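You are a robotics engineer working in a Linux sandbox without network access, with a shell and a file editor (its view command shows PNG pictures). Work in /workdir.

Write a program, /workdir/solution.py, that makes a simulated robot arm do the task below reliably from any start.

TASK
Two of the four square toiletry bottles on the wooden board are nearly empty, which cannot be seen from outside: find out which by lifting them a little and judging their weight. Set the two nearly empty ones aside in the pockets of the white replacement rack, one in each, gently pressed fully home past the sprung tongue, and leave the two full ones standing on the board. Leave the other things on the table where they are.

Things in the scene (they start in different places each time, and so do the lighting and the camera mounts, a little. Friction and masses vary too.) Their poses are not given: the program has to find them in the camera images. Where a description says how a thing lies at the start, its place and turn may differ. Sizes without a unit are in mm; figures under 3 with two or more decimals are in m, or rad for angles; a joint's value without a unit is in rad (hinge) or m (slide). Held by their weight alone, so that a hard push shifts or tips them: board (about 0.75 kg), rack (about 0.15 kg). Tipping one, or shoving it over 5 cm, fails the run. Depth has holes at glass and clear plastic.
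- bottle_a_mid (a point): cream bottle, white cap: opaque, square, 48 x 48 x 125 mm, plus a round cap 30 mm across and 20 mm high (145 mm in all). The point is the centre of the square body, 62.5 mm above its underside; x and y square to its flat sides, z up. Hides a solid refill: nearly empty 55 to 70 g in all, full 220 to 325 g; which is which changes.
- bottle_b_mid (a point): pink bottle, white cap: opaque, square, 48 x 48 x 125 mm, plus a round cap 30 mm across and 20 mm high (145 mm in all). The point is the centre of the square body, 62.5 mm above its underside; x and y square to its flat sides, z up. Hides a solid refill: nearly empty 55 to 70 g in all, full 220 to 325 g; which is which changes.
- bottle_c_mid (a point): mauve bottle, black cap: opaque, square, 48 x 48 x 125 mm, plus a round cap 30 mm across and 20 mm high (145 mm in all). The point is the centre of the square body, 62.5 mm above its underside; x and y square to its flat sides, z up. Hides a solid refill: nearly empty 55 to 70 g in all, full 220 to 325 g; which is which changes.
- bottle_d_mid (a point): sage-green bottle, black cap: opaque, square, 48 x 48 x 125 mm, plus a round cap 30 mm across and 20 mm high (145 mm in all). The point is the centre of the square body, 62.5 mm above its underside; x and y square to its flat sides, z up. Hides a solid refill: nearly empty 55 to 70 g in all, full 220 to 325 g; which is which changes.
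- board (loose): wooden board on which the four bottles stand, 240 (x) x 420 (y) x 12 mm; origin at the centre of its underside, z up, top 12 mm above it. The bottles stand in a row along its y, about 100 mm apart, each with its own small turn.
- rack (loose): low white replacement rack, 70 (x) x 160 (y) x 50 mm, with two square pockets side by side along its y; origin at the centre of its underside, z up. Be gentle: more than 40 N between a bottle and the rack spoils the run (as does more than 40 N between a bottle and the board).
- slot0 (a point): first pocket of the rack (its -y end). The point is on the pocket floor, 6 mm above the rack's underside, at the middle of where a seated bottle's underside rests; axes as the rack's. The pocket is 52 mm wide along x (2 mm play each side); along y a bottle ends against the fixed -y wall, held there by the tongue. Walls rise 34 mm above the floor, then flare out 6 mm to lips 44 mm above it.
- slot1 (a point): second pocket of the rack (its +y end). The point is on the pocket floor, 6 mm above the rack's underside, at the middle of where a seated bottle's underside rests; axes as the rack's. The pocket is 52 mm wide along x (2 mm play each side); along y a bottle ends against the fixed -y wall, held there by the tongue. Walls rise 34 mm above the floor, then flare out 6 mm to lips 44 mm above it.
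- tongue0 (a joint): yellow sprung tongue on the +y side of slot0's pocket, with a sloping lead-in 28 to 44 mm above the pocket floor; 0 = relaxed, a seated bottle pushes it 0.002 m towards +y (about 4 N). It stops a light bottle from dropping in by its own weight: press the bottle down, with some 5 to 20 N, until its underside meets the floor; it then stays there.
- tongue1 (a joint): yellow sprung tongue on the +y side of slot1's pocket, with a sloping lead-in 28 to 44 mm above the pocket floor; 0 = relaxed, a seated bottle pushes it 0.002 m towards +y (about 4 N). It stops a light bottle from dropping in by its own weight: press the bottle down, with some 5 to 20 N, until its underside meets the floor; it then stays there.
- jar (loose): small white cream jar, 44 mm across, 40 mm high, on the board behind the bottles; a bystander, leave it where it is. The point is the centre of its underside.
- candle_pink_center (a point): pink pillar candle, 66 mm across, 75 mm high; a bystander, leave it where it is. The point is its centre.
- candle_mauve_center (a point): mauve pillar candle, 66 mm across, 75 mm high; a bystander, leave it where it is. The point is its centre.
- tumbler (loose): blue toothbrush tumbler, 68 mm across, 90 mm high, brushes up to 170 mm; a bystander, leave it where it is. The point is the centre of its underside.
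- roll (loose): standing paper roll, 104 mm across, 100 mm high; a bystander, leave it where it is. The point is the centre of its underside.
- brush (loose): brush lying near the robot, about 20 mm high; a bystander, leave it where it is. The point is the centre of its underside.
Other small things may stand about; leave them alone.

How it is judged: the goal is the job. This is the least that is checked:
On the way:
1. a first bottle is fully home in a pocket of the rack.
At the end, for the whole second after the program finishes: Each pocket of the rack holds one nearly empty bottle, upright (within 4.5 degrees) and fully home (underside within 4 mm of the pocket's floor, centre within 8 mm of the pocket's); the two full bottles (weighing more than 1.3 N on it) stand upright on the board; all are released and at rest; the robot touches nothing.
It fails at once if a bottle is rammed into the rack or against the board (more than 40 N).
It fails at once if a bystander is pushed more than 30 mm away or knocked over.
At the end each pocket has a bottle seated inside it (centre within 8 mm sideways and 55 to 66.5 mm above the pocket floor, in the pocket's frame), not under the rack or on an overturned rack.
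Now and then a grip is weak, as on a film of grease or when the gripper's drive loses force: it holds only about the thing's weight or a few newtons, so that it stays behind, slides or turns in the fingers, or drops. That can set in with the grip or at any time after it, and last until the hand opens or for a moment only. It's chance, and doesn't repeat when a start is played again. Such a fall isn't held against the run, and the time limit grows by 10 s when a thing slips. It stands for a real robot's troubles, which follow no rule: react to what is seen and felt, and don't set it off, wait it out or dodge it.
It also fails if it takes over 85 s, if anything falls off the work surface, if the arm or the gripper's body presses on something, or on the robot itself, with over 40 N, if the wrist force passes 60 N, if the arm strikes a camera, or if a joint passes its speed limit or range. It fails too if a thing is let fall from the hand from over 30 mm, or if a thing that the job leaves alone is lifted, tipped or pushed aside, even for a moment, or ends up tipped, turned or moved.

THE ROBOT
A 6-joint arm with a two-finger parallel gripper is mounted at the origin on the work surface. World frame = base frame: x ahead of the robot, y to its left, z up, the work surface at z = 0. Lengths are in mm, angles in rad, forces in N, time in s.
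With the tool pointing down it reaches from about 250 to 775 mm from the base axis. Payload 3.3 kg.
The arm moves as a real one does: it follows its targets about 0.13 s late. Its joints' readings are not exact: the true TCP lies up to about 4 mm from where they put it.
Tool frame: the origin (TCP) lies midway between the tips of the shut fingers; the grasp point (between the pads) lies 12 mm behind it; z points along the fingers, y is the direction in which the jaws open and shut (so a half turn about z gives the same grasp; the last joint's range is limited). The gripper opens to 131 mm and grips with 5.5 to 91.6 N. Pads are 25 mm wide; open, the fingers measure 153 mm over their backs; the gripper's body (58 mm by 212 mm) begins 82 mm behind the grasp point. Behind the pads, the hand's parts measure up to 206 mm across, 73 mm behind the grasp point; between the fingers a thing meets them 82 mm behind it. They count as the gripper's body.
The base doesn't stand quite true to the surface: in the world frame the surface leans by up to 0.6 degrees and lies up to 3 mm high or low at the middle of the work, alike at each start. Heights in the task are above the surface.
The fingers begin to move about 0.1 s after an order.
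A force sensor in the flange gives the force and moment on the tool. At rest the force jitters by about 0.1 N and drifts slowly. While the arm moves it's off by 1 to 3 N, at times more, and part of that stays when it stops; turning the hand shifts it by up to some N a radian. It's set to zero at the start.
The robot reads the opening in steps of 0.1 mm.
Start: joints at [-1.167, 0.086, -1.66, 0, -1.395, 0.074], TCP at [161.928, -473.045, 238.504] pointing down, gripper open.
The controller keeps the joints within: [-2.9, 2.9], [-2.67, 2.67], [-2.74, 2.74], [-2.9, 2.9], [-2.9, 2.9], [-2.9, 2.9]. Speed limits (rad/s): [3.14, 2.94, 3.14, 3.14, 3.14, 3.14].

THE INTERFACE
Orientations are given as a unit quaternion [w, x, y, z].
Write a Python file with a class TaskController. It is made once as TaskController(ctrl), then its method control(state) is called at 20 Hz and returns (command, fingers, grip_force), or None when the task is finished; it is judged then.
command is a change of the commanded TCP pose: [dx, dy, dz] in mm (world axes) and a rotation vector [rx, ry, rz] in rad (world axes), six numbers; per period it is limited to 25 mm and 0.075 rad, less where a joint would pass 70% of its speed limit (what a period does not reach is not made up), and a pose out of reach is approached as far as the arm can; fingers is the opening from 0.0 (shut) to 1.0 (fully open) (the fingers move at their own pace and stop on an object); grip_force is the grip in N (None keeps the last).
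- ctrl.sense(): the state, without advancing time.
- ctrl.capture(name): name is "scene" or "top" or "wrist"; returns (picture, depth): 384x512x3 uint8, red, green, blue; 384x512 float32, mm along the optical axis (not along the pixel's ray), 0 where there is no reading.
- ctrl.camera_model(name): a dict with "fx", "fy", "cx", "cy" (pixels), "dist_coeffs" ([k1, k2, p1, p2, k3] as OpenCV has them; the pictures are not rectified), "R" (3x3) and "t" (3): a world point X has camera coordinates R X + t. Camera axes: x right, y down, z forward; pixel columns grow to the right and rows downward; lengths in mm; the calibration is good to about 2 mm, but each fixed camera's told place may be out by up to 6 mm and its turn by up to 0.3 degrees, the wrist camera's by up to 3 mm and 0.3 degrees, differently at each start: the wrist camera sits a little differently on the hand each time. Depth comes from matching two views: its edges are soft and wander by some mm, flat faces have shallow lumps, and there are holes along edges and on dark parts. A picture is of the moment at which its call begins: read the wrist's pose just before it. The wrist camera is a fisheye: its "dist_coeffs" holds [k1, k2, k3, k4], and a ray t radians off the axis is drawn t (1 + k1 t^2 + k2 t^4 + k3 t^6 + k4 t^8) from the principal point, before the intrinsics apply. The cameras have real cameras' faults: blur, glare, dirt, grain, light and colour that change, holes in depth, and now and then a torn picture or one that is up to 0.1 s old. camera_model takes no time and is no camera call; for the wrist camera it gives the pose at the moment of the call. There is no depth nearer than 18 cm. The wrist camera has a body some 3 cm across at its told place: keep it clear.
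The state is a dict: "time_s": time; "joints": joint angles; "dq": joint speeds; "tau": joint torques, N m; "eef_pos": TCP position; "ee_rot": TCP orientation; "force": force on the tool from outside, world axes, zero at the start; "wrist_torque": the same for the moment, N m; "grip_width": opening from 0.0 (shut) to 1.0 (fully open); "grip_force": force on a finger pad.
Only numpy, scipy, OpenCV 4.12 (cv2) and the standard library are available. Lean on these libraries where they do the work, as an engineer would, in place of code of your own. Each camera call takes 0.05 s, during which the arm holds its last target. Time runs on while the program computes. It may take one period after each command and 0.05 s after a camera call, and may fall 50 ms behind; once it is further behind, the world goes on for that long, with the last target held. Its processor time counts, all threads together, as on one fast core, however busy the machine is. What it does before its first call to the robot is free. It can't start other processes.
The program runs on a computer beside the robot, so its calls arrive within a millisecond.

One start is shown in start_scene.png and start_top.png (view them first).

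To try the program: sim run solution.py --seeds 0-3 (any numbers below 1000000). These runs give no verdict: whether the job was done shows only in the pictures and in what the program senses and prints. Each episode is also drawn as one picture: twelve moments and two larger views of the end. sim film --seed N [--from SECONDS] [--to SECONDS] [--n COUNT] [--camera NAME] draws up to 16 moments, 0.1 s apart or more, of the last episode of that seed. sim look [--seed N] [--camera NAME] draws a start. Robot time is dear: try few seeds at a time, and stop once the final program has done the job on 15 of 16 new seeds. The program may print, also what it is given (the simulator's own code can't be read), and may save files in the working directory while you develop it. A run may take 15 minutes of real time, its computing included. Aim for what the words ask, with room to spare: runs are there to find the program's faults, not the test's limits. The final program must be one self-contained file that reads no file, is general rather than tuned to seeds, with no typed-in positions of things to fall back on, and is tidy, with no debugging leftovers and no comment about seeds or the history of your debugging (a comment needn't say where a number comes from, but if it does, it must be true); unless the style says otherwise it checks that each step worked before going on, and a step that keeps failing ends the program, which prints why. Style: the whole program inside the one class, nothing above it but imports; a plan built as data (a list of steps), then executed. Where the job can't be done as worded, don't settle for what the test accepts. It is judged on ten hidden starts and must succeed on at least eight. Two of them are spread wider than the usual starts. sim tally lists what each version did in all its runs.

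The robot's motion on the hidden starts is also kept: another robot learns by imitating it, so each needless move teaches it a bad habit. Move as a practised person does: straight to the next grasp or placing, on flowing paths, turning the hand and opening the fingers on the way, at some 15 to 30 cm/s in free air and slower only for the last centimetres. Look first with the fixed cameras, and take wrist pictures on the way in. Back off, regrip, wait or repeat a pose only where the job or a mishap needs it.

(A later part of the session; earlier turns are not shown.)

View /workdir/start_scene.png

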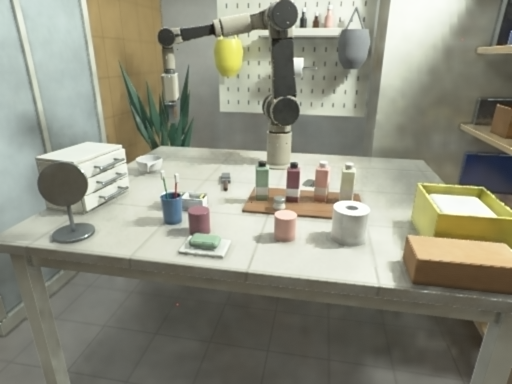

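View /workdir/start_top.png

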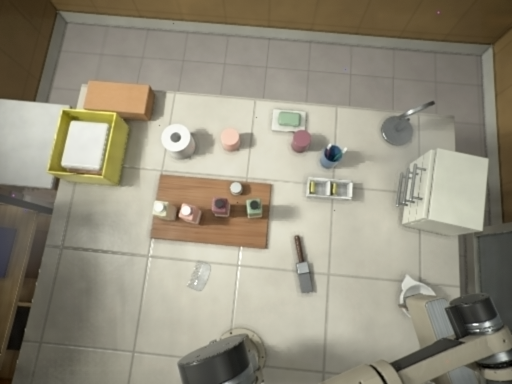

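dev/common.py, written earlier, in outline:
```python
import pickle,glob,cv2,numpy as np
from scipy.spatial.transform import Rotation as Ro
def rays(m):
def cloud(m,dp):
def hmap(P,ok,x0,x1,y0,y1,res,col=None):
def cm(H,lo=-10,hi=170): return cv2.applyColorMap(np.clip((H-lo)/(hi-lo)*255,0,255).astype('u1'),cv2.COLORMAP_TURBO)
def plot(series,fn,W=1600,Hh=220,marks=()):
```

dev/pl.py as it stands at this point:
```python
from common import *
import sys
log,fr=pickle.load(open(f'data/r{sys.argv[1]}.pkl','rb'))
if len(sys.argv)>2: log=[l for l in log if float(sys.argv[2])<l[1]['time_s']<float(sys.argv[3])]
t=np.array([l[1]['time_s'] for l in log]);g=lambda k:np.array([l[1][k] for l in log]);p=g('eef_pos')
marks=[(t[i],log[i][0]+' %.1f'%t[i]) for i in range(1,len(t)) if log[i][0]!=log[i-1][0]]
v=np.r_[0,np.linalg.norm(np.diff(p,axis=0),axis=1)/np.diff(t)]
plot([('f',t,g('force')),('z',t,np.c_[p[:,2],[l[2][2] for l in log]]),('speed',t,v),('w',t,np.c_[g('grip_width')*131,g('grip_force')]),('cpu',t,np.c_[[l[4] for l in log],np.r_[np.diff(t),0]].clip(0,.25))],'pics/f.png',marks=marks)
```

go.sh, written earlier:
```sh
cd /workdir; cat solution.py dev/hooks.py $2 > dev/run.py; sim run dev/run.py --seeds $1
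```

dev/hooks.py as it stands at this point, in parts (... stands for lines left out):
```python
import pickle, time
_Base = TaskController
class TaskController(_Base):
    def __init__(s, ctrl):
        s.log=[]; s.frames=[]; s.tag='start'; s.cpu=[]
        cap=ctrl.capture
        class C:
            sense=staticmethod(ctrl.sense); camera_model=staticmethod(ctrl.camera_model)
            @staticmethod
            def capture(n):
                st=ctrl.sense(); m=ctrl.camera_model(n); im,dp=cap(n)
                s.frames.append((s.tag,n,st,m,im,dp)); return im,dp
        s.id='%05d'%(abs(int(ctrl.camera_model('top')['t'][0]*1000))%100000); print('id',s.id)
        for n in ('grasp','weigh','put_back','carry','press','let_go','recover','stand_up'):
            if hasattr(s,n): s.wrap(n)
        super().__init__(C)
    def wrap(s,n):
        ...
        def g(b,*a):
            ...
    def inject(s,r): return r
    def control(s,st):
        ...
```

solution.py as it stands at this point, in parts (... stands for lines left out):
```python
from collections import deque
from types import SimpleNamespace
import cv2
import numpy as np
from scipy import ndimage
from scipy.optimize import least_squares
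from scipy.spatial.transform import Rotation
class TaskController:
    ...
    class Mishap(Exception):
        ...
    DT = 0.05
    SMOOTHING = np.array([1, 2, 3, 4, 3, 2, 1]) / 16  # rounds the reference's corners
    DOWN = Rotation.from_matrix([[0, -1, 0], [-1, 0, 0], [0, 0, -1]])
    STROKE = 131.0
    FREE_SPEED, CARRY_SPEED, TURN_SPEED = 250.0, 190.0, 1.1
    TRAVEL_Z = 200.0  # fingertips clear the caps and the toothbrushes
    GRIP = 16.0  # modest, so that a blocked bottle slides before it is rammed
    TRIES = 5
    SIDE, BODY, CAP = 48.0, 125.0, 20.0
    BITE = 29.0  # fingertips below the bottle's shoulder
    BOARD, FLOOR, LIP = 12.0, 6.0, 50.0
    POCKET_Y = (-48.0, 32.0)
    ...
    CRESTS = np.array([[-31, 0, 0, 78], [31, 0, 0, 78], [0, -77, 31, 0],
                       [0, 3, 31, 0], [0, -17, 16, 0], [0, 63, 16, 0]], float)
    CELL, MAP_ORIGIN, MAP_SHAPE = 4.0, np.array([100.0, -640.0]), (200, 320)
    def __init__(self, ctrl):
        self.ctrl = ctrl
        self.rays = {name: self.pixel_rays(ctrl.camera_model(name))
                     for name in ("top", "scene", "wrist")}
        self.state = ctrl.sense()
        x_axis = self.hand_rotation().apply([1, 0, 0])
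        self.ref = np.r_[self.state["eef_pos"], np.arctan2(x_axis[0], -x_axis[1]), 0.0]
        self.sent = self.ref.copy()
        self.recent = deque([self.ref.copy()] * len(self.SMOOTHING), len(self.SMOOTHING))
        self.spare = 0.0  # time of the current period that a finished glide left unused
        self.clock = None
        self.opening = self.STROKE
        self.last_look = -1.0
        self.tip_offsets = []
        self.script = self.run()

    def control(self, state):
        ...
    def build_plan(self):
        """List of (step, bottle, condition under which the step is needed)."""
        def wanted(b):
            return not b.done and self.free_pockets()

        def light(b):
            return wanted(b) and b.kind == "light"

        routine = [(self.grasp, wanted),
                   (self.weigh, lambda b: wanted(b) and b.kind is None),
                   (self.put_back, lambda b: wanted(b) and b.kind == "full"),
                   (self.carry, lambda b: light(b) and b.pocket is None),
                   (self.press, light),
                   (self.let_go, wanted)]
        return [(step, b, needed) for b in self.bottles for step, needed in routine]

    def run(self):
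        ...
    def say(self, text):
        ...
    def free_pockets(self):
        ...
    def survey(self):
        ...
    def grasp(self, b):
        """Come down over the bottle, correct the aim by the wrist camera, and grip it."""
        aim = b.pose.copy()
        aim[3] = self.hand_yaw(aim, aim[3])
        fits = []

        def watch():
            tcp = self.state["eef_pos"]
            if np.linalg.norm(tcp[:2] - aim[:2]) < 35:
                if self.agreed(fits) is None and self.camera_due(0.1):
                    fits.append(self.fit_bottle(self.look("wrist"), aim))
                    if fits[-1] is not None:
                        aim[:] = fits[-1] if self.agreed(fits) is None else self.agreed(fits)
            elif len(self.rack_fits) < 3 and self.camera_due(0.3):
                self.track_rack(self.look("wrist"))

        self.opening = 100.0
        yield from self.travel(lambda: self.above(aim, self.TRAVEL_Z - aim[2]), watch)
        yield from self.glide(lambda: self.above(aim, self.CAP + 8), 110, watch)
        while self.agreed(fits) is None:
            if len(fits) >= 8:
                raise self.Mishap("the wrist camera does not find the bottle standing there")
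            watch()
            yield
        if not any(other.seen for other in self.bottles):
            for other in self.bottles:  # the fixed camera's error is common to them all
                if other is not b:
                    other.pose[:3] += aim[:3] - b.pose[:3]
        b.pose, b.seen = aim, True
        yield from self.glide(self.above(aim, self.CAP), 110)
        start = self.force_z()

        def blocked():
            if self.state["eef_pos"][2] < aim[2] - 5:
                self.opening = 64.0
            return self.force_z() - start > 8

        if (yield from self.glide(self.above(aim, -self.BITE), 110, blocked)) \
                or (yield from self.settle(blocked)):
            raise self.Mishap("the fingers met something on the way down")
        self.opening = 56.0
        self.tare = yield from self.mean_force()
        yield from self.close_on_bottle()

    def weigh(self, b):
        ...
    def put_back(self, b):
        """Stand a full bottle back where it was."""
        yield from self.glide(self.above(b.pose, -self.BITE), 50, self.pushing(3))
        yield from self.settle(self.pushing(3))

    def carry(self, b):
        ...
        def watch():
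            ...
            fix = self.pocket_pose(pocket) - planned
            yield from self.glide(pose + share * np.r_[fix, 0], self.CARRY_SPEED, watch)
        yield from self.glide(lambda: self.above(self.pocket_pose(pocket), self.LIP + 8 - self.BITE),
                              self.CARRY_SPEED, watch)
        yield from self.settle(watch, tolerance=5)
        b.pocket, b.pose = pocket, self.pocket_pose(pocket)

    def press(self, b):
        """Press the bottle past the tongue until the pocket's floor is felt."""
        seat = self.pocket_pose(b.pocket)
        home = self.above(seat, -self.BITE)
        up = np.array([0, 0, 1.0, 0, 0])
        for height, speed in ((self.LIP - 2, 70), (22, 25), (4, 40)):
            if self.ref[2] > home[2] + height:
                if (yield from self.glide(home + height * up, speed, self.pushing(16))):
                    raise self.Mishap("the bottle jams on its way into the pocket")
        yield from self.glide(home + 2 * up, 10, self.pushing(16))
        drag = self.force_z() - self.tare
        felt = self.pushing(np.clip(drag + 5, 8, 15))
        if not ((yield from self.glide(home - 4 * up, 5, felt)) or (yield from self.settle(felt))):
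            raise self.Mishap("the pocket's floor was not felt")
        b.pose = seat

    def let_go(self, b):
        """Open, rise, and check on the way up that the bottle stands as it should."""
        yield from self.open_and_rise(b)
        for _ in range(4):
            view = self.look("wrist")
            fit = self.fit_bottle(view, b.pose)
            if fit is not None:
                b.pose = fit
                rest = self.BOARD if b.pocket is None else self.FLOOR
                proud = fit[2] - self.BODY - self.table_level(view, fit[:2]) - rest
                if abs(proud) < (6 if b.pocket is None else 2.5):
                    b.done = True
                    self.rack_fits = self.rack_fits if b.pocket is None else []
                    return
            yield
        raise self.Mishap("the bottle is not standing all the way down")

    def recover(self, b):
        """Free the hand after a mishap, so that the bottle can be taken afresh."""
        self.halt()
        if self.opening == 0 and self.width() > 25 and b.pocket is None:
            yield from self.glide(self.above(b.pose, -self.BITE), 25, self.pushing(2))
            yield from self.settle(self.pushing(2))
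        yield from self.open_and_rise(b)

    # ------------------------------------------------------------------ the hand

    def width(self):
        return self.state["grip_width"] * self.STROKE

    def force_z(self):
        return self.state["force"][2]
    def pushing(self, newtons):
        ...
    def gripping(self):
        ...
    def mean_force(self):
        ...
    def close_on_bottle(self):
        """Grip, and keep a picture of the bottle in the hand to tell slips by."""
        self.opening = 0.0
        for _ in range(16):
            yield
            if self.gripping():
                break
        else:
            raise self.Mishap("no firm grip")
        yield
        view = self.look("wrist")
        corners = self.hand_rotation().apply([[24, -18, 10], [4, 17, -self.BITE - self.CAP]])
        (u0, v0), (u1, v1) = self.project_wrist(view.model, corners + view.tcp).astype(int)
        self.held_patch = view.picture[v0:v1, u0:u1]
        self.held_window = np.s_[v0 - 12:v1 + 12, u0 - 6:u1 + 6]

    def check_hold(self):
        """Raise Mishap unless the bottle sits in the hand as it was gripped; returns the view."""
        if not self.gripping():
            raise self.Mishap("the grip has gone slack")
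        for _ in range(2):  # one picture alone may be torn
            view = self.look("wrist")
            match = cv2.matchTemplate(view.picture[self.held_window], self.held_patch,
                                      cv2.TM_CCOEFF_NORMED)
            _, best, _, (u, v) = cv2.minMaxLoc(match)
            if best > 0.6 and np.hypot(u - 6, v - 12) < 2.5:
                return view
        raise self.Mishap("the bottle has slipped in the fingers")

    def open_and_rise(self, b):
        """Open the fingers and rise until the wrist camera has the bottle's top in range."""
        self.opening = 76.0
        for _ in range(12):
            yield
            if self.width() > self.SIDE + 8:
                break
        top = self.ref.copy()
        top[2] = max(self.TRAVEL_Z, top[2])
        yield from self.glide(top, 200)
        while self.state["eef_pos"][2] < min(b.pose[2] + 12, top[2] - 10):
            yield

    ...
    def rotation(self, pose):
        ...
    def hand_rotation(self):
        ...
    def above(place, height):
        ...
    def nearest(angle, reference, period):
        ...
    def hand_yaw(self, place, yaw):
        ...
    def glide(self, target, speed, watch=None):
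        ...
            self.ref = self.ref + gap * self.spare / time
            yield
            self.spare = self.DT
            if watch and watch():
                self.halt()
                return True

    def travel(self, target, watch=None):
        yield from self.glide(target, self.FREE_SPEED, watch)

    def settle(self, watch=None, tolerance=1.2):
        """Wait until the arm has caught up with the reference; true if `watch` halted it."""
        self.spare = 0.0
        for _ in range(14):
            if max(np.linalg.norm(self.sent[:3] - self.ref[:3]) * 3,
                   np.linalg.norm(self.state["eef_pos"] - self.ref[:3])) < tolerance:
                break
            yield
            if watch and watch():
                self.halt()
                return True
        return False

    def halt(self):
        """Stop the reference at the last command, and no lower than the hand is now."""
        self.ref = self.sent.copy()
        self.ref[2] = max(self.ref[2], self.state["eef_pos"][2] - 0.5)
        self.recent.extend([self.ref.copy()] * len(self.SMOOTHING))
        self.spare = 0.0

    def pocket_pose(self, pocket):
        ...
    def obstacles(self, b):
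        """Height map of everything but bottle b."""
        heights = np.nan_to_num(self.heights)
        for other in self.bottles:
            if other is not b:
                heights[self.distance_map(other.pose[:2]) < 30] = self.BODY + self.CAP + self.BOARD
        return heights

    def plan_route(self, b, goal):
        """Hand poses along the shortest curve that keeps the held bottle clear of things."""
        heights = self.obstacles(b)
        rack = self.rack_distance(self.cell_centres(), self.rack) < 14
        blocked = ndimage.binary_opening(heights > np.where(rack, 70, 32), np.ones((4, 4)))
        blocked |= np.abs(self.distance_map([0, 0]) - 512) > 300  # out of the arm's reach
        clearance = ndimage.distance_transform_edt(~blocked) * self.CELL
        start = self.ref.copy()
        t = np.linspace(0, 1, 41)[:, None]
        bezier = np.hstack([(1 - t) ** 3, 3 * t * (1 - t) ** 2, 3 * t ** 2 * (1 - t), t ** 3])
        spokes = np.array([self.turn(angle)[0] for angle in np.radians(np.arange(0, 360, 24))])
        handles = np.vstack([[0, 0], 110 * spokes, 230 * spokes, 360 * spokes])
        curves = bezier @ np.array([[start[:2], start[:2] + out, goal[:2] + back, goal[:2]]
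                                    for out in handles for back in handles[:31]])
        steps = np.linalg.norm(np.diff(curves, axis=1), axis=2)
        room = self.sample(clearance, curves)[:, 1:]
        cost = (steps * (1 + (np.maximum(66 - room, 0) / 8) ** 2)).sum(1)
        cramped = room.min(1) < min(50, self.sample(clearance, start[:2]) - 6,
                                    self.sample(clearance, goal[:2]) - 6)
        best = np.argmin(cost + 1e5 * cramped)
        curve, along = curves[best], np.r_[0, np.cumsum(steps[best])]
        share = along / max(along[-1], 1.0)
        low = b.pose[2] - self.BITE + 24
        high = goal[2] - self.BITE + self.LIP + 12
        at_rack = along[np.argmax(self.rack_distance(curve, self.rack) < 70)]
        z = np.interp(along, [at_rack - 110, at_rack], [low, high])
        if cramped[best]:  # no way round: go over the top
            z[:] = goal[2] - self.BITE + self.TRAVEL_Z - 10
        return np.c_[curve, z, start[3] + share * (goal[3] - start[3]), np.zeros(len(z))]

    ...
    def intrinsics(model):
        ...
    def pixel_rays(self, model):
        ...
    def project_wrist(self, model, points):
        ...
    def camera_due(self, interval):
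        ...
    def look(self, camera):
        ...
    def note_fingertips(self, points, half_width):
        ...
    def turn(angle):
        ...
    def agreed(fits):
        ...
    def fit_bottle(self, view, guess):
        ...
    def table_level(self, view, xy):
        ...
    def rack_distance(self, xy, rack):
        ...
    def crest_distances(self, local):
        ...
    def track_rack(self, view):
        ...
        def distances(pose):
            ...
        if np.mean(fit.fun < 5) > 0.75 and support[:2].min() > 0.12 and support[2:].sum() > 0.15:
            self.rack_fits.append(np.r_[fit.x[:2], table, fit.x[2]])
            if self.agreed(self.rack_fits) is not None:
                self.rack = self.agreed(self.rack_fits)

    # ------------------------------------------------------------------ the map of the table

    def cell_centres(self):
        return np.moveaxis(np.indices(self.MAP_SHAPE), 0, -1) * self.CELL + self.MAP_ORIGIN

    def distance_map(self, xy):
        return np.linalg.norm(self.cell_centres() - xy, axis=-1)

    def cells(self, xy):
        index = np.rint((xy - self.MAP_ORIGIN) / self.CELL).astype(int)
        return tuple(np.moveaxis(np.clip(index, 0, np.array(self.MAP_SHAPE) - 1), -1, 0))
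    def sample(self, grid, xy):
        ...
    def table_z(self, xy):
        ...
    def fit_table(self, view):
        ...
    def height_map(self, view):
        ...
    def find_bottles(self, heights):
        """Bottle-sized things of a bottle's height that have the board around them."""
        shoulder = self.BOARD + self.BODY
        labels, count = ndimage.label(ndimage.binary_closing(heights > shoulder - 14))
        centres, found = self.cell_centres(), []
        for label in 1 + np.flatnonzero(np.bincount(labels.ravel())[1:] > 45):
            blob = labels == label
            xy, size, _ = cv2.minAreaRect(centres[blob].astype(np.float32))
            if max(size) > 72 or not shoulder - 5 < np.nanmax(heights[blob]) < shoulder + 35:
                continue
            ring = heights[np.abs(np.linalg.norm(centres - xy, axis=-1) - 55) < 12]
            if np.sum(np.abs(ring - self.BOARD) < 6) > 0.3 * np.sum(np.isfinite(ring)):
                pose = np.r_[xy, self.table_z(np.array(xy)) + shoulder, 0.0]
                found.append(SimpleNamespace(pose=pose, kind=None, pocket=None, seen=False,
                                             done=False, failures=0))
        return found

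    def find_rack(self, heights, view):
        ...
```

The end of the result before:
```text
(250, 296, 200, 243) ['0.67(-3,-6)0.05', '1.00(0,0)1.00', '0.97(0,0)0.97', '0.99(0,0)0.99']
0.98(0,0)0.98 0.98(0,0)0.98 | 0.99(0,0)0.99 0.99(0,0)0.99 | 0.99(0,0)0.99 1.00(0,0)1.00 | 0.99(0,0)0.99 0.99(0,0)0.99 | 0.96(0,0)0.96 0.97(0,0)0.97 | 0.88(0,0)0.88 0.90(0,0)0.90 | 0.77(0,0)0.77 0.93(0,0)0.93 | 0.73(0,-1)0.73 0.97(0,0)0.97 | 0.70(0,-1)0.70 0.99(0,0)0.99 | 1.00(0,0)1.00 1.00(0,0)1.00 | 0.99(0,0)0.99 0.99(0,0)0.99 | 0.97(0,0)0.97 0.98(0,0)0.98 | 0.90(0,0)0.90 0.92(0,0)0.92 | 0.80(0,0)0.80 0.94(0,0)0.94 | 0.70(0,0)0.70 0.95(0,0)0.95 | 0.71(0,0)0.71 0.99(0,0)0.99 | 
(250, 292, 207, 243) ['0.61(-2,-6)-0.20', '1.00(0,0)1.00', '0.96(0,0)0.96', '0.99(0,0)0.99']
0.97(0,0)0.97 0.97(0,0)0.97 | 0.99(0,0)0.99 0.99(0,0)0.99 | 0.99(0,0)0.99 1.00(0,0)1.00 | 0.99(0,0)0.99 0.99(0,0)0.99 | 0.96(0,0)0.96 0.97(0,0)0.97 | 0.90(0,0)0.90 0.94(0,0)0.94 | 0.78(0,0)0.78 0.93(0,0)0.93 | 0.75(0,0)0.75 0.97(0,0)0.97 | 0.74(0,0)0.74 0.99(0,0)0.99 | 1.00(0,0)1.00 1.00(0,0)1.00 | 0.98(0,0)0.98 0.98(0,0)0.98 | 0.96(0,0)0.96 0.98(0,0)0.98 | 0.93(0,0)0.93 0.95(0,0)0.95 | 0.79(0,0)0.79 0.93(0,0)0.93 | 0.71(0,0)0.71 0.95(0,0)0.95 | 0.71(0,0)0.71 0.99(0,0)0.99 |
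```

```bash
cd /workdir; cat > dev/kin.py <<'E'

_B2=TaskController
class TaskController(_B2):
    def run(s):
        for p in ([380,-250,300,0,.7],[450,-100,300,.9,-.7],[400,0,300,1.6,.7]):
            yield from s.glide(np.array(p,float),250)
        yield from s.settle()
E
sh dev/go.sh 2 dev/kin.py; cat > dev/t8.py <<'E'
from common import *
from scipy.optimize import least_squares
import glob,os
f=max(glob.glob('data/r*.pkl'),key=os.path.getmtime);log=pickle.load(open(f,'rb'))[0]+pickle.load(open('data/r29521.pkl','rb'))[0][:250:3]
q=np.array([l[1]['joints'] for l in log]);p=np.array([l[1]['eef_pos'] for l in log]);R=Ro.from_quat([l[1]['ee_rot'] for l in log],scalar_first=True)
import itertools
for s4,s5,s6 in itertools.product((1,-1),repeat=3):
    r=lambda a,x:Ro.from_euler(a,x)
    R1=r('z',q[:,0]);R2=R1*r('y',q[:,1]);R3=R2*r('y',-q[:,2]);R4=R3*r('z',s4*q[:,3]);R5=R4*r('y',s5*q[:,4]);R6=R5*r('z',s6*q[:,5])
    d=R6.inv()*R;sp=(d*d[0].inv()).magnitude().max()
    if sp<.02:
        print(s4,s5,s6,sp,d[0].as_rotvec())
        A=np.stack([np.tile([0,0,1.],(len(q),1)),R1.apply([1,0,0]),R1.apply([0,1,0]),R2.apply([0,0,1]),R3.apply([0,0,1]),R3.apply([1,0,0]),R4.apply([0,1,0]),R6.apply([0,0,1])],-1).reshape(-1,8)
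        x=np.linalg.lstsq(A,p.ravel(),rcond=None)[0];print(x,abs(A@x-p.ravel()).max())
E
python3 dev/t8.py
```

```text
seed 2: ran (6.0 s)
  peaks (forces smoothed over 0.04 s; joint_speed as a share of its limit): {'wrist_N': 1.8, 'joint_speed': 0.44}
  printed:
    id 69366
seed 2 drawn, picture: /workdir/pics/film_13_2.png
1 run
1 -1 1 9.533222331548767e-16 [ 0.   -0.   -3.14]
[278.99  -0.    13.48 391.76 472.2   -0.   -50.44 348.3 ] 5.684341886080801e-13
```

```bash
cd /workdir; python3 - <<'E'
s=open('solution.py').read()
def rep(a,b):
    global s
    assert s.count(a)==1,(s.count(a),a); s=s.replace(a,b)
def between(a,b,new):
    global s
    i=s.index(a);j=s.index(b,i); s=s[:i]+new+s[j:]

rep('''        routine = [(self.grasp, wanted),
''','''        routine = [(self.search, lambda b: wanted(b) and b.lost),
                   (self.stand_up, lambda b: wanted(b) and b.lying is not None),
                   (self.grasp, wanted),
''')
rep('''                found.append(SimpleNamespace(pose=pose, kind=None, pocket=None, seen=False,
                                             done=False, failures=0))''','''                found.append(SimpleNamespace(pose=pose, kind=None, pocket=None, seen=False,
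                                             lost=False, lying=None, done=False, failures=0))''')
rep('''                    fits.append(self.fit_bottle(self.look("wrist"), aim))
''','''                    view = self.look("wrist")
                    fits.append(self.fit_bottle(view, aim))
                    if b.pocket is not None:
                        self.track_rack(view)
''')
rep('''            if len(fits) >= 8:
''','''            if len(fits) >= 8:
                b.lost = True
''')
rep("yield from self.travel(lambda: self.above(aim, self.TRAVEL_Z - aim[2]), watch)",
    "hover = max(self.TRAVEL_Z - aim[2], self.CAP + 25)\n        yield from self.glide(lambda: self.above(aim, hover), self.FREE_SPEED, watch)")
between("    def travel(","    def settle(","")
rep('''        yield from self.glide(self.above(b.pose, -self.BITE), 50, self.pushing(3))
        yield from self.settle(self.pushing(3))
''','''        yield from self.lower(self.above(b.pose, -self.BITE), 50, 3)
''')
between("    def press(","    def let_go(",'''    def press(self, b):
        """Press the bottle past the tongue until the pocket's floor is felt."""
        seat = self.pocket_pose(b.pocket)
        if np.linalg.norm(b.pose[:2] - seat[:2]) > 6 or abs(b.pose[3] - seat[3]) > 0.15:
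            b.pocket = None
            raise self.Mishap("the bottle stands askew in the rack")
        b.pose = seat
        for height, speed in ((self.LIP - 2, 70), (22, 25), (4, 35), (2, 10)):
            stage = self.above(seat, height - self.BITE)
            if self.ref[2] > stage[2] and (yield from self.glide(stage, speed, self.pushing(16))):
                if self.state["eef_pos"][2] > seat[2] - self.BITE + 26:
                    b.pocket = None
                    raise self.Mishap("the bottle jams at the pocket's mouth")
                return
        drag = self.force_z() - self.tare
        yield from self.lower(self.above(seat, -4 - self.BITE), 5, np.clip(drag + 5, 8, 15))

''')
between("    def recover(","    # ------------------------------------------------------------------ the hand",'''    # ------------------------------------------------------------------ mishaps

    def recover(self, b):
        """Free the hand after a mishap, so that the bottle can be taken afresh."""
        yield from self.settle(tolerance=4)
        if self.opening == 0:
            if self.width() > self.SIDE - 6 and b.pocket is None:
                yield from self.set_down(b)
            if self.width() < self.SIDE - 6:
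                b.lost, b.pose[:2] = True, self.ref[:2]
        yield from self.open_and_rise(b)

    def set_down(self, b):
        """Stand the held bottle on the nearest bare spot."""
        def dropped():
            return self.width() < self.SIDE - 6

        if self.rack_distance(self.ref[:2], self.rack) < 45:
            clear = self.ref.copy()
            clear[2] = max(clear[2], self.rack[2] + self.LIP + self.BODY - self.BITE + 28)
            yield from self.glide(clear, 80, dropped)
        elif np.linalg.norm(self.ref[:2] - b.pose[:2]) < 8:
            yield from self.lower(self.above(b.pose, -self.BITE), 25, 3)
            return
        b.pose = np.r_[self.free_spots(b, self.ref[:2])[0], self.ref[3]]
        over = self.above(b.pose, max(self.ref[2] - b.pose[2], 10 - self.BITE))
        if not (yield from self.glide(over, 120, dropped)):
            yield from self.settle(tolerance=4)
            yield from self.lower(self.above(b.pose, -self.BITE), 30, 3)

    def search(self, b):
        """Look from above for a bottle that is not where it should be, standing or lying."""
        lookout = self.above(np.r_[b.pose[:3], self.ref[3]], 250 - b.pose[2])
        if b.failures > 2:  # the hand hides one side: look from further that way
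            lookout[:2] += self.turn(lookout[3]) @ [0, 70]
        self.opening = self.STROKE
        yield from self.glide(lookout, self.FREE_SPEED)
        yield from self.settle()
        self.rack_fits = []
        for _ in range(2):
            view = self.look("wrist")
            self.track_rack(view)
        points = self.new_points(b, view)
        if points is None:
            points = self.new_points(b, self.look("top"))
            if points is not None:
                b.pose[:2] = points[:, :2].mean(0)
            raise self.Mishap("the bottle is not in the wrist camera's view")
        cap = points[points[:, 2] > np.percentile(points[:, 2], 95) - 8].mean(0)
        fit = None
        if cap[2] - self.table_z(cap[:2]) > self.BODY:
            fit = self.fit_bottle(view, np.r_[cap[:2], cap[2] - self.CAP, self.ref[3]])
        b.pocket, b.lying = None, None
        if fit is None:
            b.lying = self.fit_lying(points)
        else:
            b.pose = fit
            if self.rack_distance(fit[:2], self.rack) < 10:
                b.pocket = min(self.free_pockets(),
                               key=lambda i: np.linalg.norm(self.pocket_pose(i)[:2] - fit[:2]))
                b.pose[3] = self.nearest(fit[3], self.rack[3], np.pi / 2)
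        b.lost = False

    def stand_up(self, b):
        """Take a fallen bottle with a slanted hand, turn it upright and stand it on a bare spot."""
        lying, b.lying, b.lost = b.lying, None, True
        b.pose[:2] = lying[:2]
        pick, lifted, turned, put, spot = self.plan_standing_up(b, lying)
        self.opening = 74.0
        yield from self.glide(np.r_[pick[:2], self.TRAVEL_Z + 20, pick[3:]], self.FREE_SPEED)
        yield from self.glide(pick + [0, 0, 70, 0, 0], 200)
        yield from self.settle(tolerance=5)
        self.tare = self.force_z()
        if (yield from self.lower(pick, 70, 8)):
            raise self.Mishap("the fingers met something on the way down")
        yield from self.close_on_bottle()
        for pose in (lifted, turned):
            if (yield from self.glide(pose, 160, lambda: self.width() < self.SIDE - 6)):
                raise self.Mishap("the bottle has dropped")
        b.pose = np.r_[spot, put[3]]
        yield from self.glide(put + [0, 0, 22, 0, 0], 140)
        yield from self.settle()
        self.tare = self.force_z()
        yield from self.lower(put - [0, 0, 3, 0, 0], 18, 2.5)
        yield from self.open_and_rise(b)
        b.lost = False

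    def plan_standing_up(self, b, lying):
        """The least-turning way to right a bottle that stays clear of things and in joint range."""
        heading, lean = lying[3:]
        centre = lying[:3] + 15 * self.rotation(lying).apply([0, 0, -1])
        heights = ndimage.maximum_filter(self.obstacles(b), 3)
        top = heights[self.distance_map(centre[:2]) < 260].max() + self.table_z(centre[:2])
        hang = max(top + 100, centre[2] + 100)
        spots = self.free_spots(b, centre[:2], by_air=True)
        spots = spots[[0, np.argmin(np.abs(np.linalg.norm(spots[:1500, :2], axis=1) - 480))]]
        # Points on the underside of the fingers, the hand's body and the camera, in the tool frame.
        hand = np.array([[x, side * y, z] for side in (-1, 1) for x, y, z in (
            (13, 44, 0), (-13, 44, 0), (13, 55, -40), (-13, 55, -40), (13, 80, -70), (-13, 80, -70),
            *[(x, y, z) for x in (-30, 30) for y in (0, 35, 70, 106) for z in (-85, -125, -165)],
            (84, 0, -165), (84, 35, -165), (84, 18, -200), (45, 20, -250), (-45, 20, -250))])

        def hand_at(point, yaw, tilt):
            pose = np.r_[point, yaw, tilt]
            return pose + np.r_[self.rotation(pose).apply([0, 0, 12]), 0, 0]

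        def clear(pose):
            points = self.rotation(pose).apply(hand) + pose[:3]
            ground = self.table_z(points[:, :2]) + self.sample(heights, points[:, :2])
            return np.all(points[:, 2] > np.where(hand[:, 2] < 0, ground + 5, ground - 6))

        ways = []
        for yaw, angle in ((heading, lean), (heading + np.pi, -lean)):
            yaw = self.nearest(yaw, self.ref[3], 2 * np.pi)
            for share in (0.5, 0.35, 0.62):
                pick = hand_at(centre, yaw, share * angle)
                for number, spot in enumerate(spots if clear(pick) else []):
                    for swing in np.radians(np.arange(-135, 136, 45)):
                        put = hand_at(spot - [0, 0, self.BODY / 2 - 15], yaw + swing, (share - 1) * angle)
                        ways.append((abs(yaw - self.ref[3]) + abs(swing) + number + 4 * abs(share - 0.5),
                                     pick, put, spot))
        for _, pick, put, spot in sorted(ways, key=lambda way: way[0]):
            lifted, turned = np.r_[pick[:2], hang, pick[3:]], np.r_[put[:2], hang, put[3:]]
            after = np.r_[spot[:2], self.TRAVEL_Z, put[3], 0]
            if clear(put) and self.in_range([self.ref, pick, lifted, turned, put, after]):
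                return pick, lifted, turned, put, spot
        raise self.Mishap("the fallen bottle lies where the hand cannot right it")

    def in_range(self, poses):
        """Whether straight moves through these poses keep off the joints' limits and singularities."""
        path = np.vstack([np.linspace(a, b, 8) for a, b in zip(poses, poses[1:])])
        hand = Rotation.from_euler("ZX", path[:, 3:]) * self.DOWN * Rotation.from_euler("z", np.pi)
        upper, fore, shoulder_z, tool, wrist_offset = 391.8, 472.2, 279.0, 348.3, -50.4
        sideways = np.zeros(3)
        for _ in range(3):
            x, y, z = (path[:, :3] - hand.apply([0, 0, tool]) - sideways - [0, 0, shoulder_z]).T
            reach = np.sqrt(x * x + y * y + z * z)
            if reach.max() > upper + fore - 30 or np.hypot(x, y).min() < 200:
                return False
            pitch = np.arctan2(np.hypot(x, y), z) + np.arccos(
                (reach ** 2 + fore ** 2 - upper ** 2) / (2 * reach * fore))
            forearm = Rotation.from_euler("ZY", np.c_[np.arctan2(y, x), pitch])
            wrist = (forearm.inv() * hand).as_euler("ZYZ")
            sideways = (forearm * Rotation.from_euler("z", wrist[:, 0])).apply([0, wrist_offset, 0])
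        return (np.abs(wrist) < [2.0, 2.3, 2.7]).all() and wrist[:, 1].min() > 0.45 \\
            and np.abs(np.diff(wrist, axis=0)).max() < 1.0

    def free_spots(self, b, xy, by_air=False):
        """[x, y, z] of the shoulder of bottle b stood on each bare, level spot, nearest first."""
        heights = ndimage.uniform_filter(self.obstacles(b), 3)
        level = ndimage.uniform_filter(heights, 13)
        uneven = ndimage.maximum_filter(heights, 19) - ndimage.minimum_filter(heights, 19)
        unseen = ndimage.uniform_filter(np.isnan(self.heights) * 1.0, 19)
        room = ndimage.distance_transform_edt(heights < 32) * self.CELL
        allowed = level < self.BOARD + 5 if b.kind == "light" else np.abs(level - self.BOARD) < 4
        allowed &= (uneven < 8) & (unseen < 0.05) & (room > 66)
        allowed &= np.abs(self.distance_map([0, 0]) - 510) < 200
        spots = self.cell_centres()[allowed]
        if not len(spots):
            raise self.Mishap("there is no bare spot to stand the bottle on")
        cost = np.linalg.norm(spots - xy, axis=1)
        if not by_air:
            tall = ndimage.binary_dilation(self.blocked(b), iterations=10)
            cost += 100 * self.sample(tall, np.linspace(xy, spots, 12)).sum(0)
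        z = self.wrist_bias + self.table_z(spots) + np.where(level[allowed] > 7, self.BOARD, 0)
        return np.c_[spots, z + self.BODY][np.argsort(cost)]

    def new_points(self, b, view):
        """Points of the largest thing in a view that is not on the map, or None."""
        z = np.nan_to_num(view.points[..., 2], nan=-99)
        smooth = cv2.morphologyEx(cv2.medianBlur(z, 3), cv2.MORPH_GRADIENT, np.ones((3, 3))) < 16
        points = view.points[smooth & (z > 15) & (z < 215)].astype(float)
        points = points[np.abs(np.linalg.norm(points[:, :2], axis=1) - 520) < 300]
        known = ndimage.maximum_filter(self.obstacles(b), 7)
        known[self.rack_distance(self.cell_centres(), self.rack) < 8] = self.LIP - 6
        points = points[points[:, 2] - self.table_z(points[:, :2]) > self.sample(known, points[:, :2]) + 16]
        grid = np.zeros(self.MAP_SHAPE, bool)
        grid[self.cells(points[:, :2])] = True
        solid = ndimage.binary_opening(ndimage.binary_closing(grid), np.ones((3, 3)))
        labels, _ = ndimage.label(ndimage.binary_dilation(solid, iterations=2))
        areas = np.bincount(labels[solid], minlength=2)
        if areas.max() < 50:
            return None
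        return points[self.sample(labels, points[:, :2]) == np.argmax(areas)]

    def fit_lying(self, points):
        """Centre of a fallen bottle's body, and the yaw and tilt that lay an upright one like it."""
        points = points[::len(points) // 300 + 1]

        def distances(pose):
            x, y, z = Rotation.from_euler("ZX", pose[3:]).apply(points - pose[:3], inverse=True).T
            body = np.abs([x, y, z]).T - [self.SIDE / 2, self.SIDE / 2, self.BODY / 2]
            cap = np.c_[np.hypot(x, y) - 15, np.abs(z - (self.BODY + self.CAP) / 2) - self.CAP / 2]
            return np.minimum(*[np.linalg.norm(np.maximum(gap, 0), axis=1) + np.minimum(gap.max(1), 0)
                                for gap in (body, cap)])

        middle = points.mean(0)
        axis = np.linalg.svd(points - middle, full_matrices=False)[2][0]
        fits = [least_squares(distances, np.r_[middle - [0, 0, 22] - 6 * a, np.arctan2(a[0], -a[1]),
                                               np.arccos(a[2])],
                              loss="soft_l1", f_scale=1.5, x_scale=[1, 1, 1, 0.02, 0.02], max_nfev=25)
                for a in (axis, -axis)]
        fit = min(fits, key=lambda f: f.cost)
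        if np.median(np.abs(fit.fun)) > 3:
            raise self.Mishap("what lies there does not look like the bottle")
        low, high = np.percentile(
            Rotation.from_euler("ZX", fit.x[3:]).apply(points - fit.x[:3], inverse=True)[:, 0], [2, 98])
        return fit.x + np.r_[self.turn(fit.x[3]) @ [(low + high) / 2, 0], 0, 0, 0]

''')
between("        view = self.look(\"wrist\")\n        corners","    def open_and_rise(",'''        view = self.look("wrist")
        corners = self.hand_rotation().apply([[24, -18, -3], [4, 15, -self.BITE - self.CAP]])
        (u0, v0), (u1, v1) = self.project_wrist(view.model, corners + view.tcp).astype(int)
        self.held_window = np.s_[v0 - 10:v1 + 4, u0 - 4:u1 + 4]
        self.held_patch = self.held_edges(view)[10:-4, 4:-4]

    def held_edges(self, view):
        """The part of a wrist picture with the held bottle's top, band-passed against lighting."""
        grey = np.log(view.picture.astype(np.float32).sum(2) + 20)
        return (cv2.GaussianBlur(grey, (0, 0), 1.2) - cv2.GaussianBlur(grey, (0, 0), 3))[self.held_window]

    def check_hold(self):
        """Raise Mishap unless the bottle sits in the hand as it was gripped; returns the view."""
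        for _ in range(2):  # one picture alone may be torn
            if not self.gripping():
                raise self.Mishap("the grip has gone slack")
            view = self.look("wrist")
            edges = self.held_edges(view)
            match = cv2.matchTemplate(edges, self.held_patch, cv2.TM_CCOEFF_NORMED)
            _, best, _, (u, v) = cv2.minMaxLoc(match)
            shift = np.hypot(u - 4, v - 10)
            if best > 0.45 and shift < 2.5:
                if shift == 0 and 0.7 < best < 0.9:  # the light on the bottle has changed
                    self.held_patch = edges[10:-4, 4:-4]
                return view
        raise self.Mishap("the bottle has slipped in the fingers")

''')
rep('''    def halt(self):''','''    def lower(self, target, speed, newtons):
        """Move down to a pose and come to rest; true if a force stopped the move short."""
        pushed = self.pushing(newtons)
        return (yield from self.glide(target, speed, pushed)) or (yield from self.settle(pushed))

    def halt(self):''')
between('''        heights = self.obstacles(b)
        rack = self.rack_distance(self.cell''',"        start = self.ref.copy()\n        t =","        clearance = ndimage.distance_transform_edt(~self.blocked(b)) * self.CELL\n")
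rep('''    def plan_route(''','''    def blocked(self, b):
        """Map of where bottle b cannot be carried low: at tall things, or out of the arm's reach."""
        rack = self.rack_distance(self.cell_centres(), self.rack) < 14
        tall = ndimage.binary_opening(self.obstacles(b) > np.where(rack, 70, 32), np.ones((4, 4)))
        return tall | (np.abs(self.distance_map([0, 0]) - 512) > 300)

    def plan_route(''')
rep('''        b.pose, b.seen = aim, True
''','''            self.wrist_bias = aim[2] - b.pose[2]
        b.pose, b.seen = aim, True
''')
rep("        self.tip_offsets = []\n","        self.tip_offsets = []\n        self.wrist_bias = 0.0  # how much higher the wrist camera sees things than the fixed one\n")
rep('''        self.script = self.run()''','''        self.centres = np.moveaxis(np.indices(self.MAP_SHAPE), 0, -1) * self.CELL + self.MAP_ORIGIN
        self.script = self.run()''')
between("    def cell_centres(","    def distance_map(","")
s=s.replace("self.cell_centres()","self.centres")
open('solution.py','w').write(s)
E
sed -i "s/'recover','stand_up')/'recover','stand_up','search')/" dev/hooks.py; sh dev/go.sh 1-2
```

```text
seed 1: ran (35.08 s, 0.12 s of it while the program computed)
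  peaks (forces smoothed over 0.04 s; joint_speed as a share of its limit): {'wrist_N': 10.52, 'joint_speed': 0.26}
  printed:
    id 29521
    [  4.9 s]   grasped [686.14  53.19 140.32   0.52] w=48.0 dF=1.0 tips=[-1.82 -0.91] nrack=3 rack=[ 595.16 -242.16    0.66    0.02]
    [  5.9 s] bottle 1 reads 3.55 N: full
    [  7.5 s]   left at [ 0.78 -0.47] dz=-0.1 dyaw=-0.1
    [  9.8 s]   grasped [663.71 139.81 140.67   0.32] w=48.0 dF=1.9 tips=[-1.69 -0.92] nrack=3 rack=[ 595.16 -242.16    0.66    0.02]
    [ 10.8 s] bottle 2 reads 0.99 N: light
    [ 13.8 s]   carried nrack=13 rack=[ 596.58 -241.68    0.57    0.01] meanF=0.74
    [ 15.8 s]   pressed dz=3.4 F=8.7
    [ 16.6 s]   left at [-0.27 -0.3 ] dz=-0.3 dyaw=1.1
    [ 20.6 s]   grasped [617.65 239.73 141.57   0.19] w=48.3 dF=-0.4 tips=[-1.61 -0.92] nrack=3 rack=[ 596.79 -239.86    0.38    0.02]
    [ 21.6 s] bottle 3 reads 2.76 N: full
    [ 23.2 s]   left at [-0.21  0.78] dz=-0.0 dyaw=-3.3
    [ 25.5 s]   grasped [590.25 321.96 142.13   0.08] w=48.4 dF=-0.3 tips=[-1.61 -0.88] nrack=3 rack=[ 596.79 -239.86    0.38    0.02]
    [ 26.5 s] bottle 4 reads 1.19 N: light
    [ 30.0 s]   carried nrack=11 rack=[ 596.17 -238.68    0.4     0.01] meanF=0.87
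    [ 32.5 s]   pressed dz=1.8 F=8.5
    [ 33.3 s]   left at [0.44 0.74] dz=0.5 dyaw=1.0
    [ 33.3 s] done: both nearly empty bottles are home in the rack
seed 2: ran (23.03 s, 0.13 s of it while the program computed)
  peaks (forces smoothed over 0.04 s; joint_speed as a share of its limit): {'wrist_N': 11.31, 'joint_speed': 0.29}
  printed:
    id 69366
    [  4.2 s]   grasped [469.39   6.26 140.27  -0.19] w=48.0 dF=0.7 tips=[-2.82  1.43] nrack=3 rack=[ 616.49 -202.55    2.61    0.15]
    [  5.2 s] bottle 1 reads 1.40 N: light
    [  7.2 s]   carried nrack=11 rack=[ 618.57 -200.59    2.52    0.16] meanF=1.23
    [ 10.3 s]   pressed dz=-0.5 F=9.6
    [ 11.1 s]   left at [ 0.15 -0.56] dz=-1.4 dyaw=-2.2
    [ 14.5 s]   grasped [453.04 104.56 141.01  -0.26] w=48.2 dF=-0.1 tips=[-2.75  1.43] nrack=3 rack=[ 619.35 -198.51    2.62    0.14]
    [ 15.4 s] bottle 2 reads 0.90 N: light
    [ 17.6 s]   carried nrack=11 rack=[ 618.36 -197.11    2.5     0.14] meanF=0.57
    [ 20.4 s]   pressed dz=0.1 F=10.0
    [ 21.2 s]   left at [ 0.17 -0.05] dz=-0.5 dyaw=-2.2
    [ 21.2 s] done: both nearly empty bottles are home in the rack
seed 1 drawn, picture: /workdir/pics/film_15_1.png
seed 2 drawn, picture: /workdir/pics/film_15_2.png
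2 run
```

View /workdir/pics/film_15_1.png

```bash
cd /workdir; python3 dev/pl.py 29521 10 18; cp pics/f.png pics/e.png;  python3 dev/pl.py 69366 5 22
cat > dev/pr.py <<'E'
from common import *
import sys
S=[]
for i in sys.argv[1:]:
  log,fr=pickle.load(open(f'data/r{i}.pkl','rb'))
  for tag in dict.fromkeys(l[0] for l in log):
    if tag[:5]=='press':
        k=[j for j,l in enumerate(log) if l[0]==tag];L=log[k[0]:k[-1]+5];print(i,tag)
        z0=L[-5][1]['eef_pos'][2]
        for n,f in (('z',lambda l:l[1]['eef_pos'][2]-z0),('cmd',lambda l:l[2][2]-z0),('fz',lambda l:l[1]['force'][2]),('fx',lambda l:l[1]['force'][0]),('fy',lambda l:l[1]['force'][1])):print(n.ljust(3),' '.join('%4.1f'%f(l) for l in L[6::2]))
E
python3 dev/pr.py 29521 69366
```

View /workdir/pics/f.png

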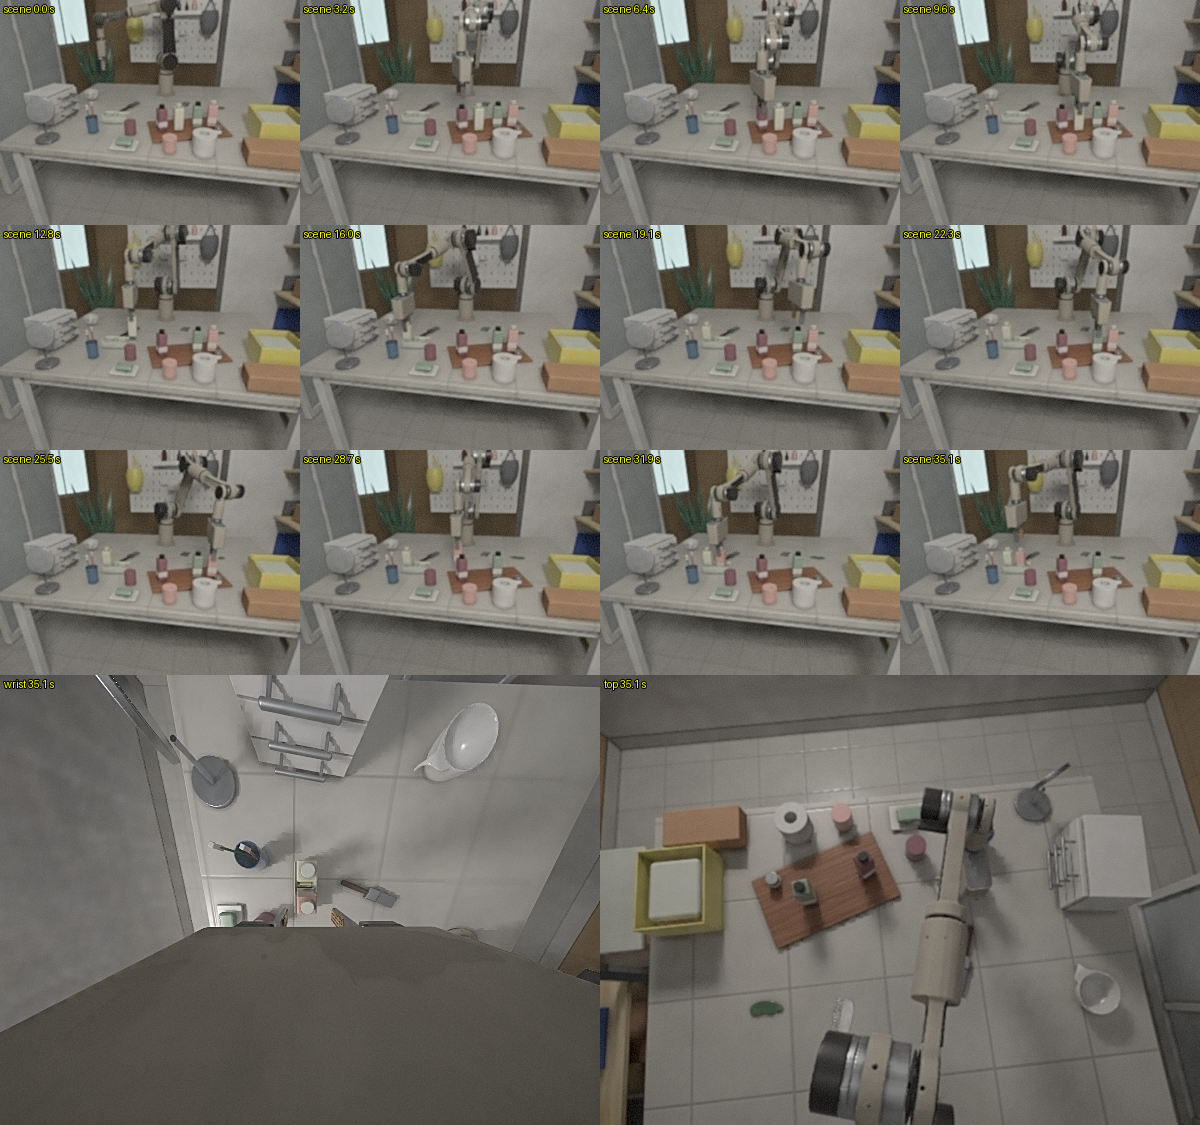

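```text
29521 press2
z   53.0 49.6 44.3 40.4 37.7 35.2 32.9 30.4 28.2 26.1 22.8 19.6 16.6 13.4  9.9  6.5  3.2  0.8 -0.5 -0.5
cmd 43.1 40.2 37.7 35.2 32.7 30.2 27.7 25.2 22.7 20.1 17.2 13.9 10.5  7.0  3.6  0.8 -0.8 -1.7 -1.0 -1.0
fz   0.0  0.1  0.5 -0.3 -0.6 -0.5  1.3  0.9  5.7 -0.2  2.3  2.0  1.7  2.5  2.4  2.1  1.7  1.4  9.0 10.7
fx  -1.8 -0.4 -1.6 -1.6 -2.3 -1.6 -1.4 -1.1 -1.8 -0.5 -1.4 -1.6 -1.5 -1.0 -1.6 -1.7 -1.7 -1.8 -2.9 -3.8
fy  -0.5 -0.8 -1.1 -0.9 -0.2 -0.4 -2.1 -2.1 -1.6 -0.1 -1.1 -2.6 -1.8 -2.3 -2.3 -1.9 -2.1 -1.7 -2.9 -3.1
29521 press4
z   55.0 51.7 46.4 42.5 39.8 37.6 35.2 32.4 29.7 27.6 25.0 21.7 18.6 15.4 12.0  8.5  5.3  2.9  1.5  0.7  0.1  0.0 -0.0 -0.1
cmd 45.2 42.2 39.7 37.2 34.7 32.2 29.7 27.2 24.7 22.1 19.3 16.0 12.5  9.0  5.6  2.9  1.2  0.3 -0.3 -0.8 -1.3 -1.8 -0.5 -0.5
fz   0.1 -0.4 -0.6 -0.4 -0.3  2.9  2.2  1.9  4.3 10.0  2.8  2.9  2.9  2.1  2.8  2.8  2.3  2.7  2.2  2.7  2.9  7.9  8.8  9.7
fx  -1.9 -0.5 -1.0 -1.0 -1.6 -1.4 -1.5 -1.2 -1.0 -1.9 -1.0 -1.6 -1.9 -1.7 -2.1 -1.6 -1.4 -1.5 -1.7 -1.8 -1.9 -2.6 -3.7 -3.2
fy  -0.1  0.1 -0.8 -0.6 -0.6 -3.1 -2.8 -2.8 -2.8 -3.2 -1.5 -1.8 -1.6 -1.3 -1.5 -0.9 -1.0 -0.8 -0.6 -0.6 -0.5  0.4  0.8  1.4
69366 press1
z   58.8 56.1 51.5 46.7 43.5 41.0 38.4 35.9 33.5 31.0 28.9 26.9 23.4 19.4 16.0 12.6  9.3  6.4  4.5  3.4  2.8  2.2  1.7  1.2  0.7  0.1  0.0  0.0  0.0 -0.4
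cmd 49.6 46.0 43.4 40.9 38.4 35.9 33.4 30.9 28.4 25.9 23.2 20.1 16.7 13.2  9.7  6.5  4.3  3.1  2.3  1.8  1.3  0.8  0.3 -0.2 -0.7 -1.2 -1.7 -2.2 -0.5 -0.5
fz   0.1  0.1 -1.0 -0.8 -0.3  0.0 -0.1  0.4  1.0  1.7  4.6  2.6  1.3  2.2  1.5  2.2  1.6  1.6  2.1  1.8  2.0  2.2  2.4  2.1  1.7  2.4  6.0  8.3 10.7  1.0
fx  -0.0 -0.3 -0.1 -0.8 -0.6 -0.0  0.1 -0.3  0.1  0.6  0.1  1.0  0.6 -0.2 -0.4 -0.0  0.4  0.3  0.4 -0.2 -0.5 -0.2 -0.2 -0.2 -0.1  0.1 -1.2 -2.1 -3.2 -0.2
fy  -0.5 -0.9 -0.5 -1.0 -0.6 -0.1 -0.8 -0.8 -1.1 -2.0 -1.7 -0.6 -0.8 -1.0 -1.2 -1.7 -2.1 -1.2 -1.2 -1.3 -1.7 -2.2 -2.0 -2.0 -1.8 -2.0 -2.8 -3.2 -3.1 -1.2
69366 press2
z   58.0 55.6 50.9 46.0 42.8 40.3 37.8 35.4 32.9 30.4 28.2 26.2 22.3 18.8 15.5 12.1  8.7  5.8  3.8  2.6  2.0  1.5  1.0  0.4  0.0  0.0 -0.0  0.0
cmd 49.0 45.3 42.7 40.2 37.7 35.2 32.7 30.2 27.7 25.2 22.5 19.5 16.0 12.5  9.0  5.9  3.7  2.5  1.7  1.2  0.7  0.2 -0.3 -0.8 -1.3 -1.8 -0.5 -0.5
fz   0.1  0.1  0.3 -1.2  0.1 -0.3  0.3  0.6  1.4  4.1  5.0  3.2  2.2  2.9  3.0  2.7  2.6  2.5  2.2  2.4  2.2  1.9  2.2  1.7  6.2  6.3 10.1 10.5
fx  -0.3 -0.2  0.3  0.0  0.1  0.4  0.0 -0.2  0.2  0.1  0.4  0.5  0.2  1.2  0.9  1.1  1.7  1.6  1.2  0.7  0.5  0.9  0.4  0.4 -0.5 -1.8 -2.7 -2.9
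fy  -0.3 -0.6 -0.8 -0.5 -0.1 -0.7 -0.5 -1.3 -1.7 -2.1 -2.0 -0.8 -1.1 -1.2 -1.5 -1.6 -0.9 -1.4 -1.6 -1.6 -2.0 -1.7 -2.0 -1.9 -2.8 -3.3 -3.9 -4.2
```

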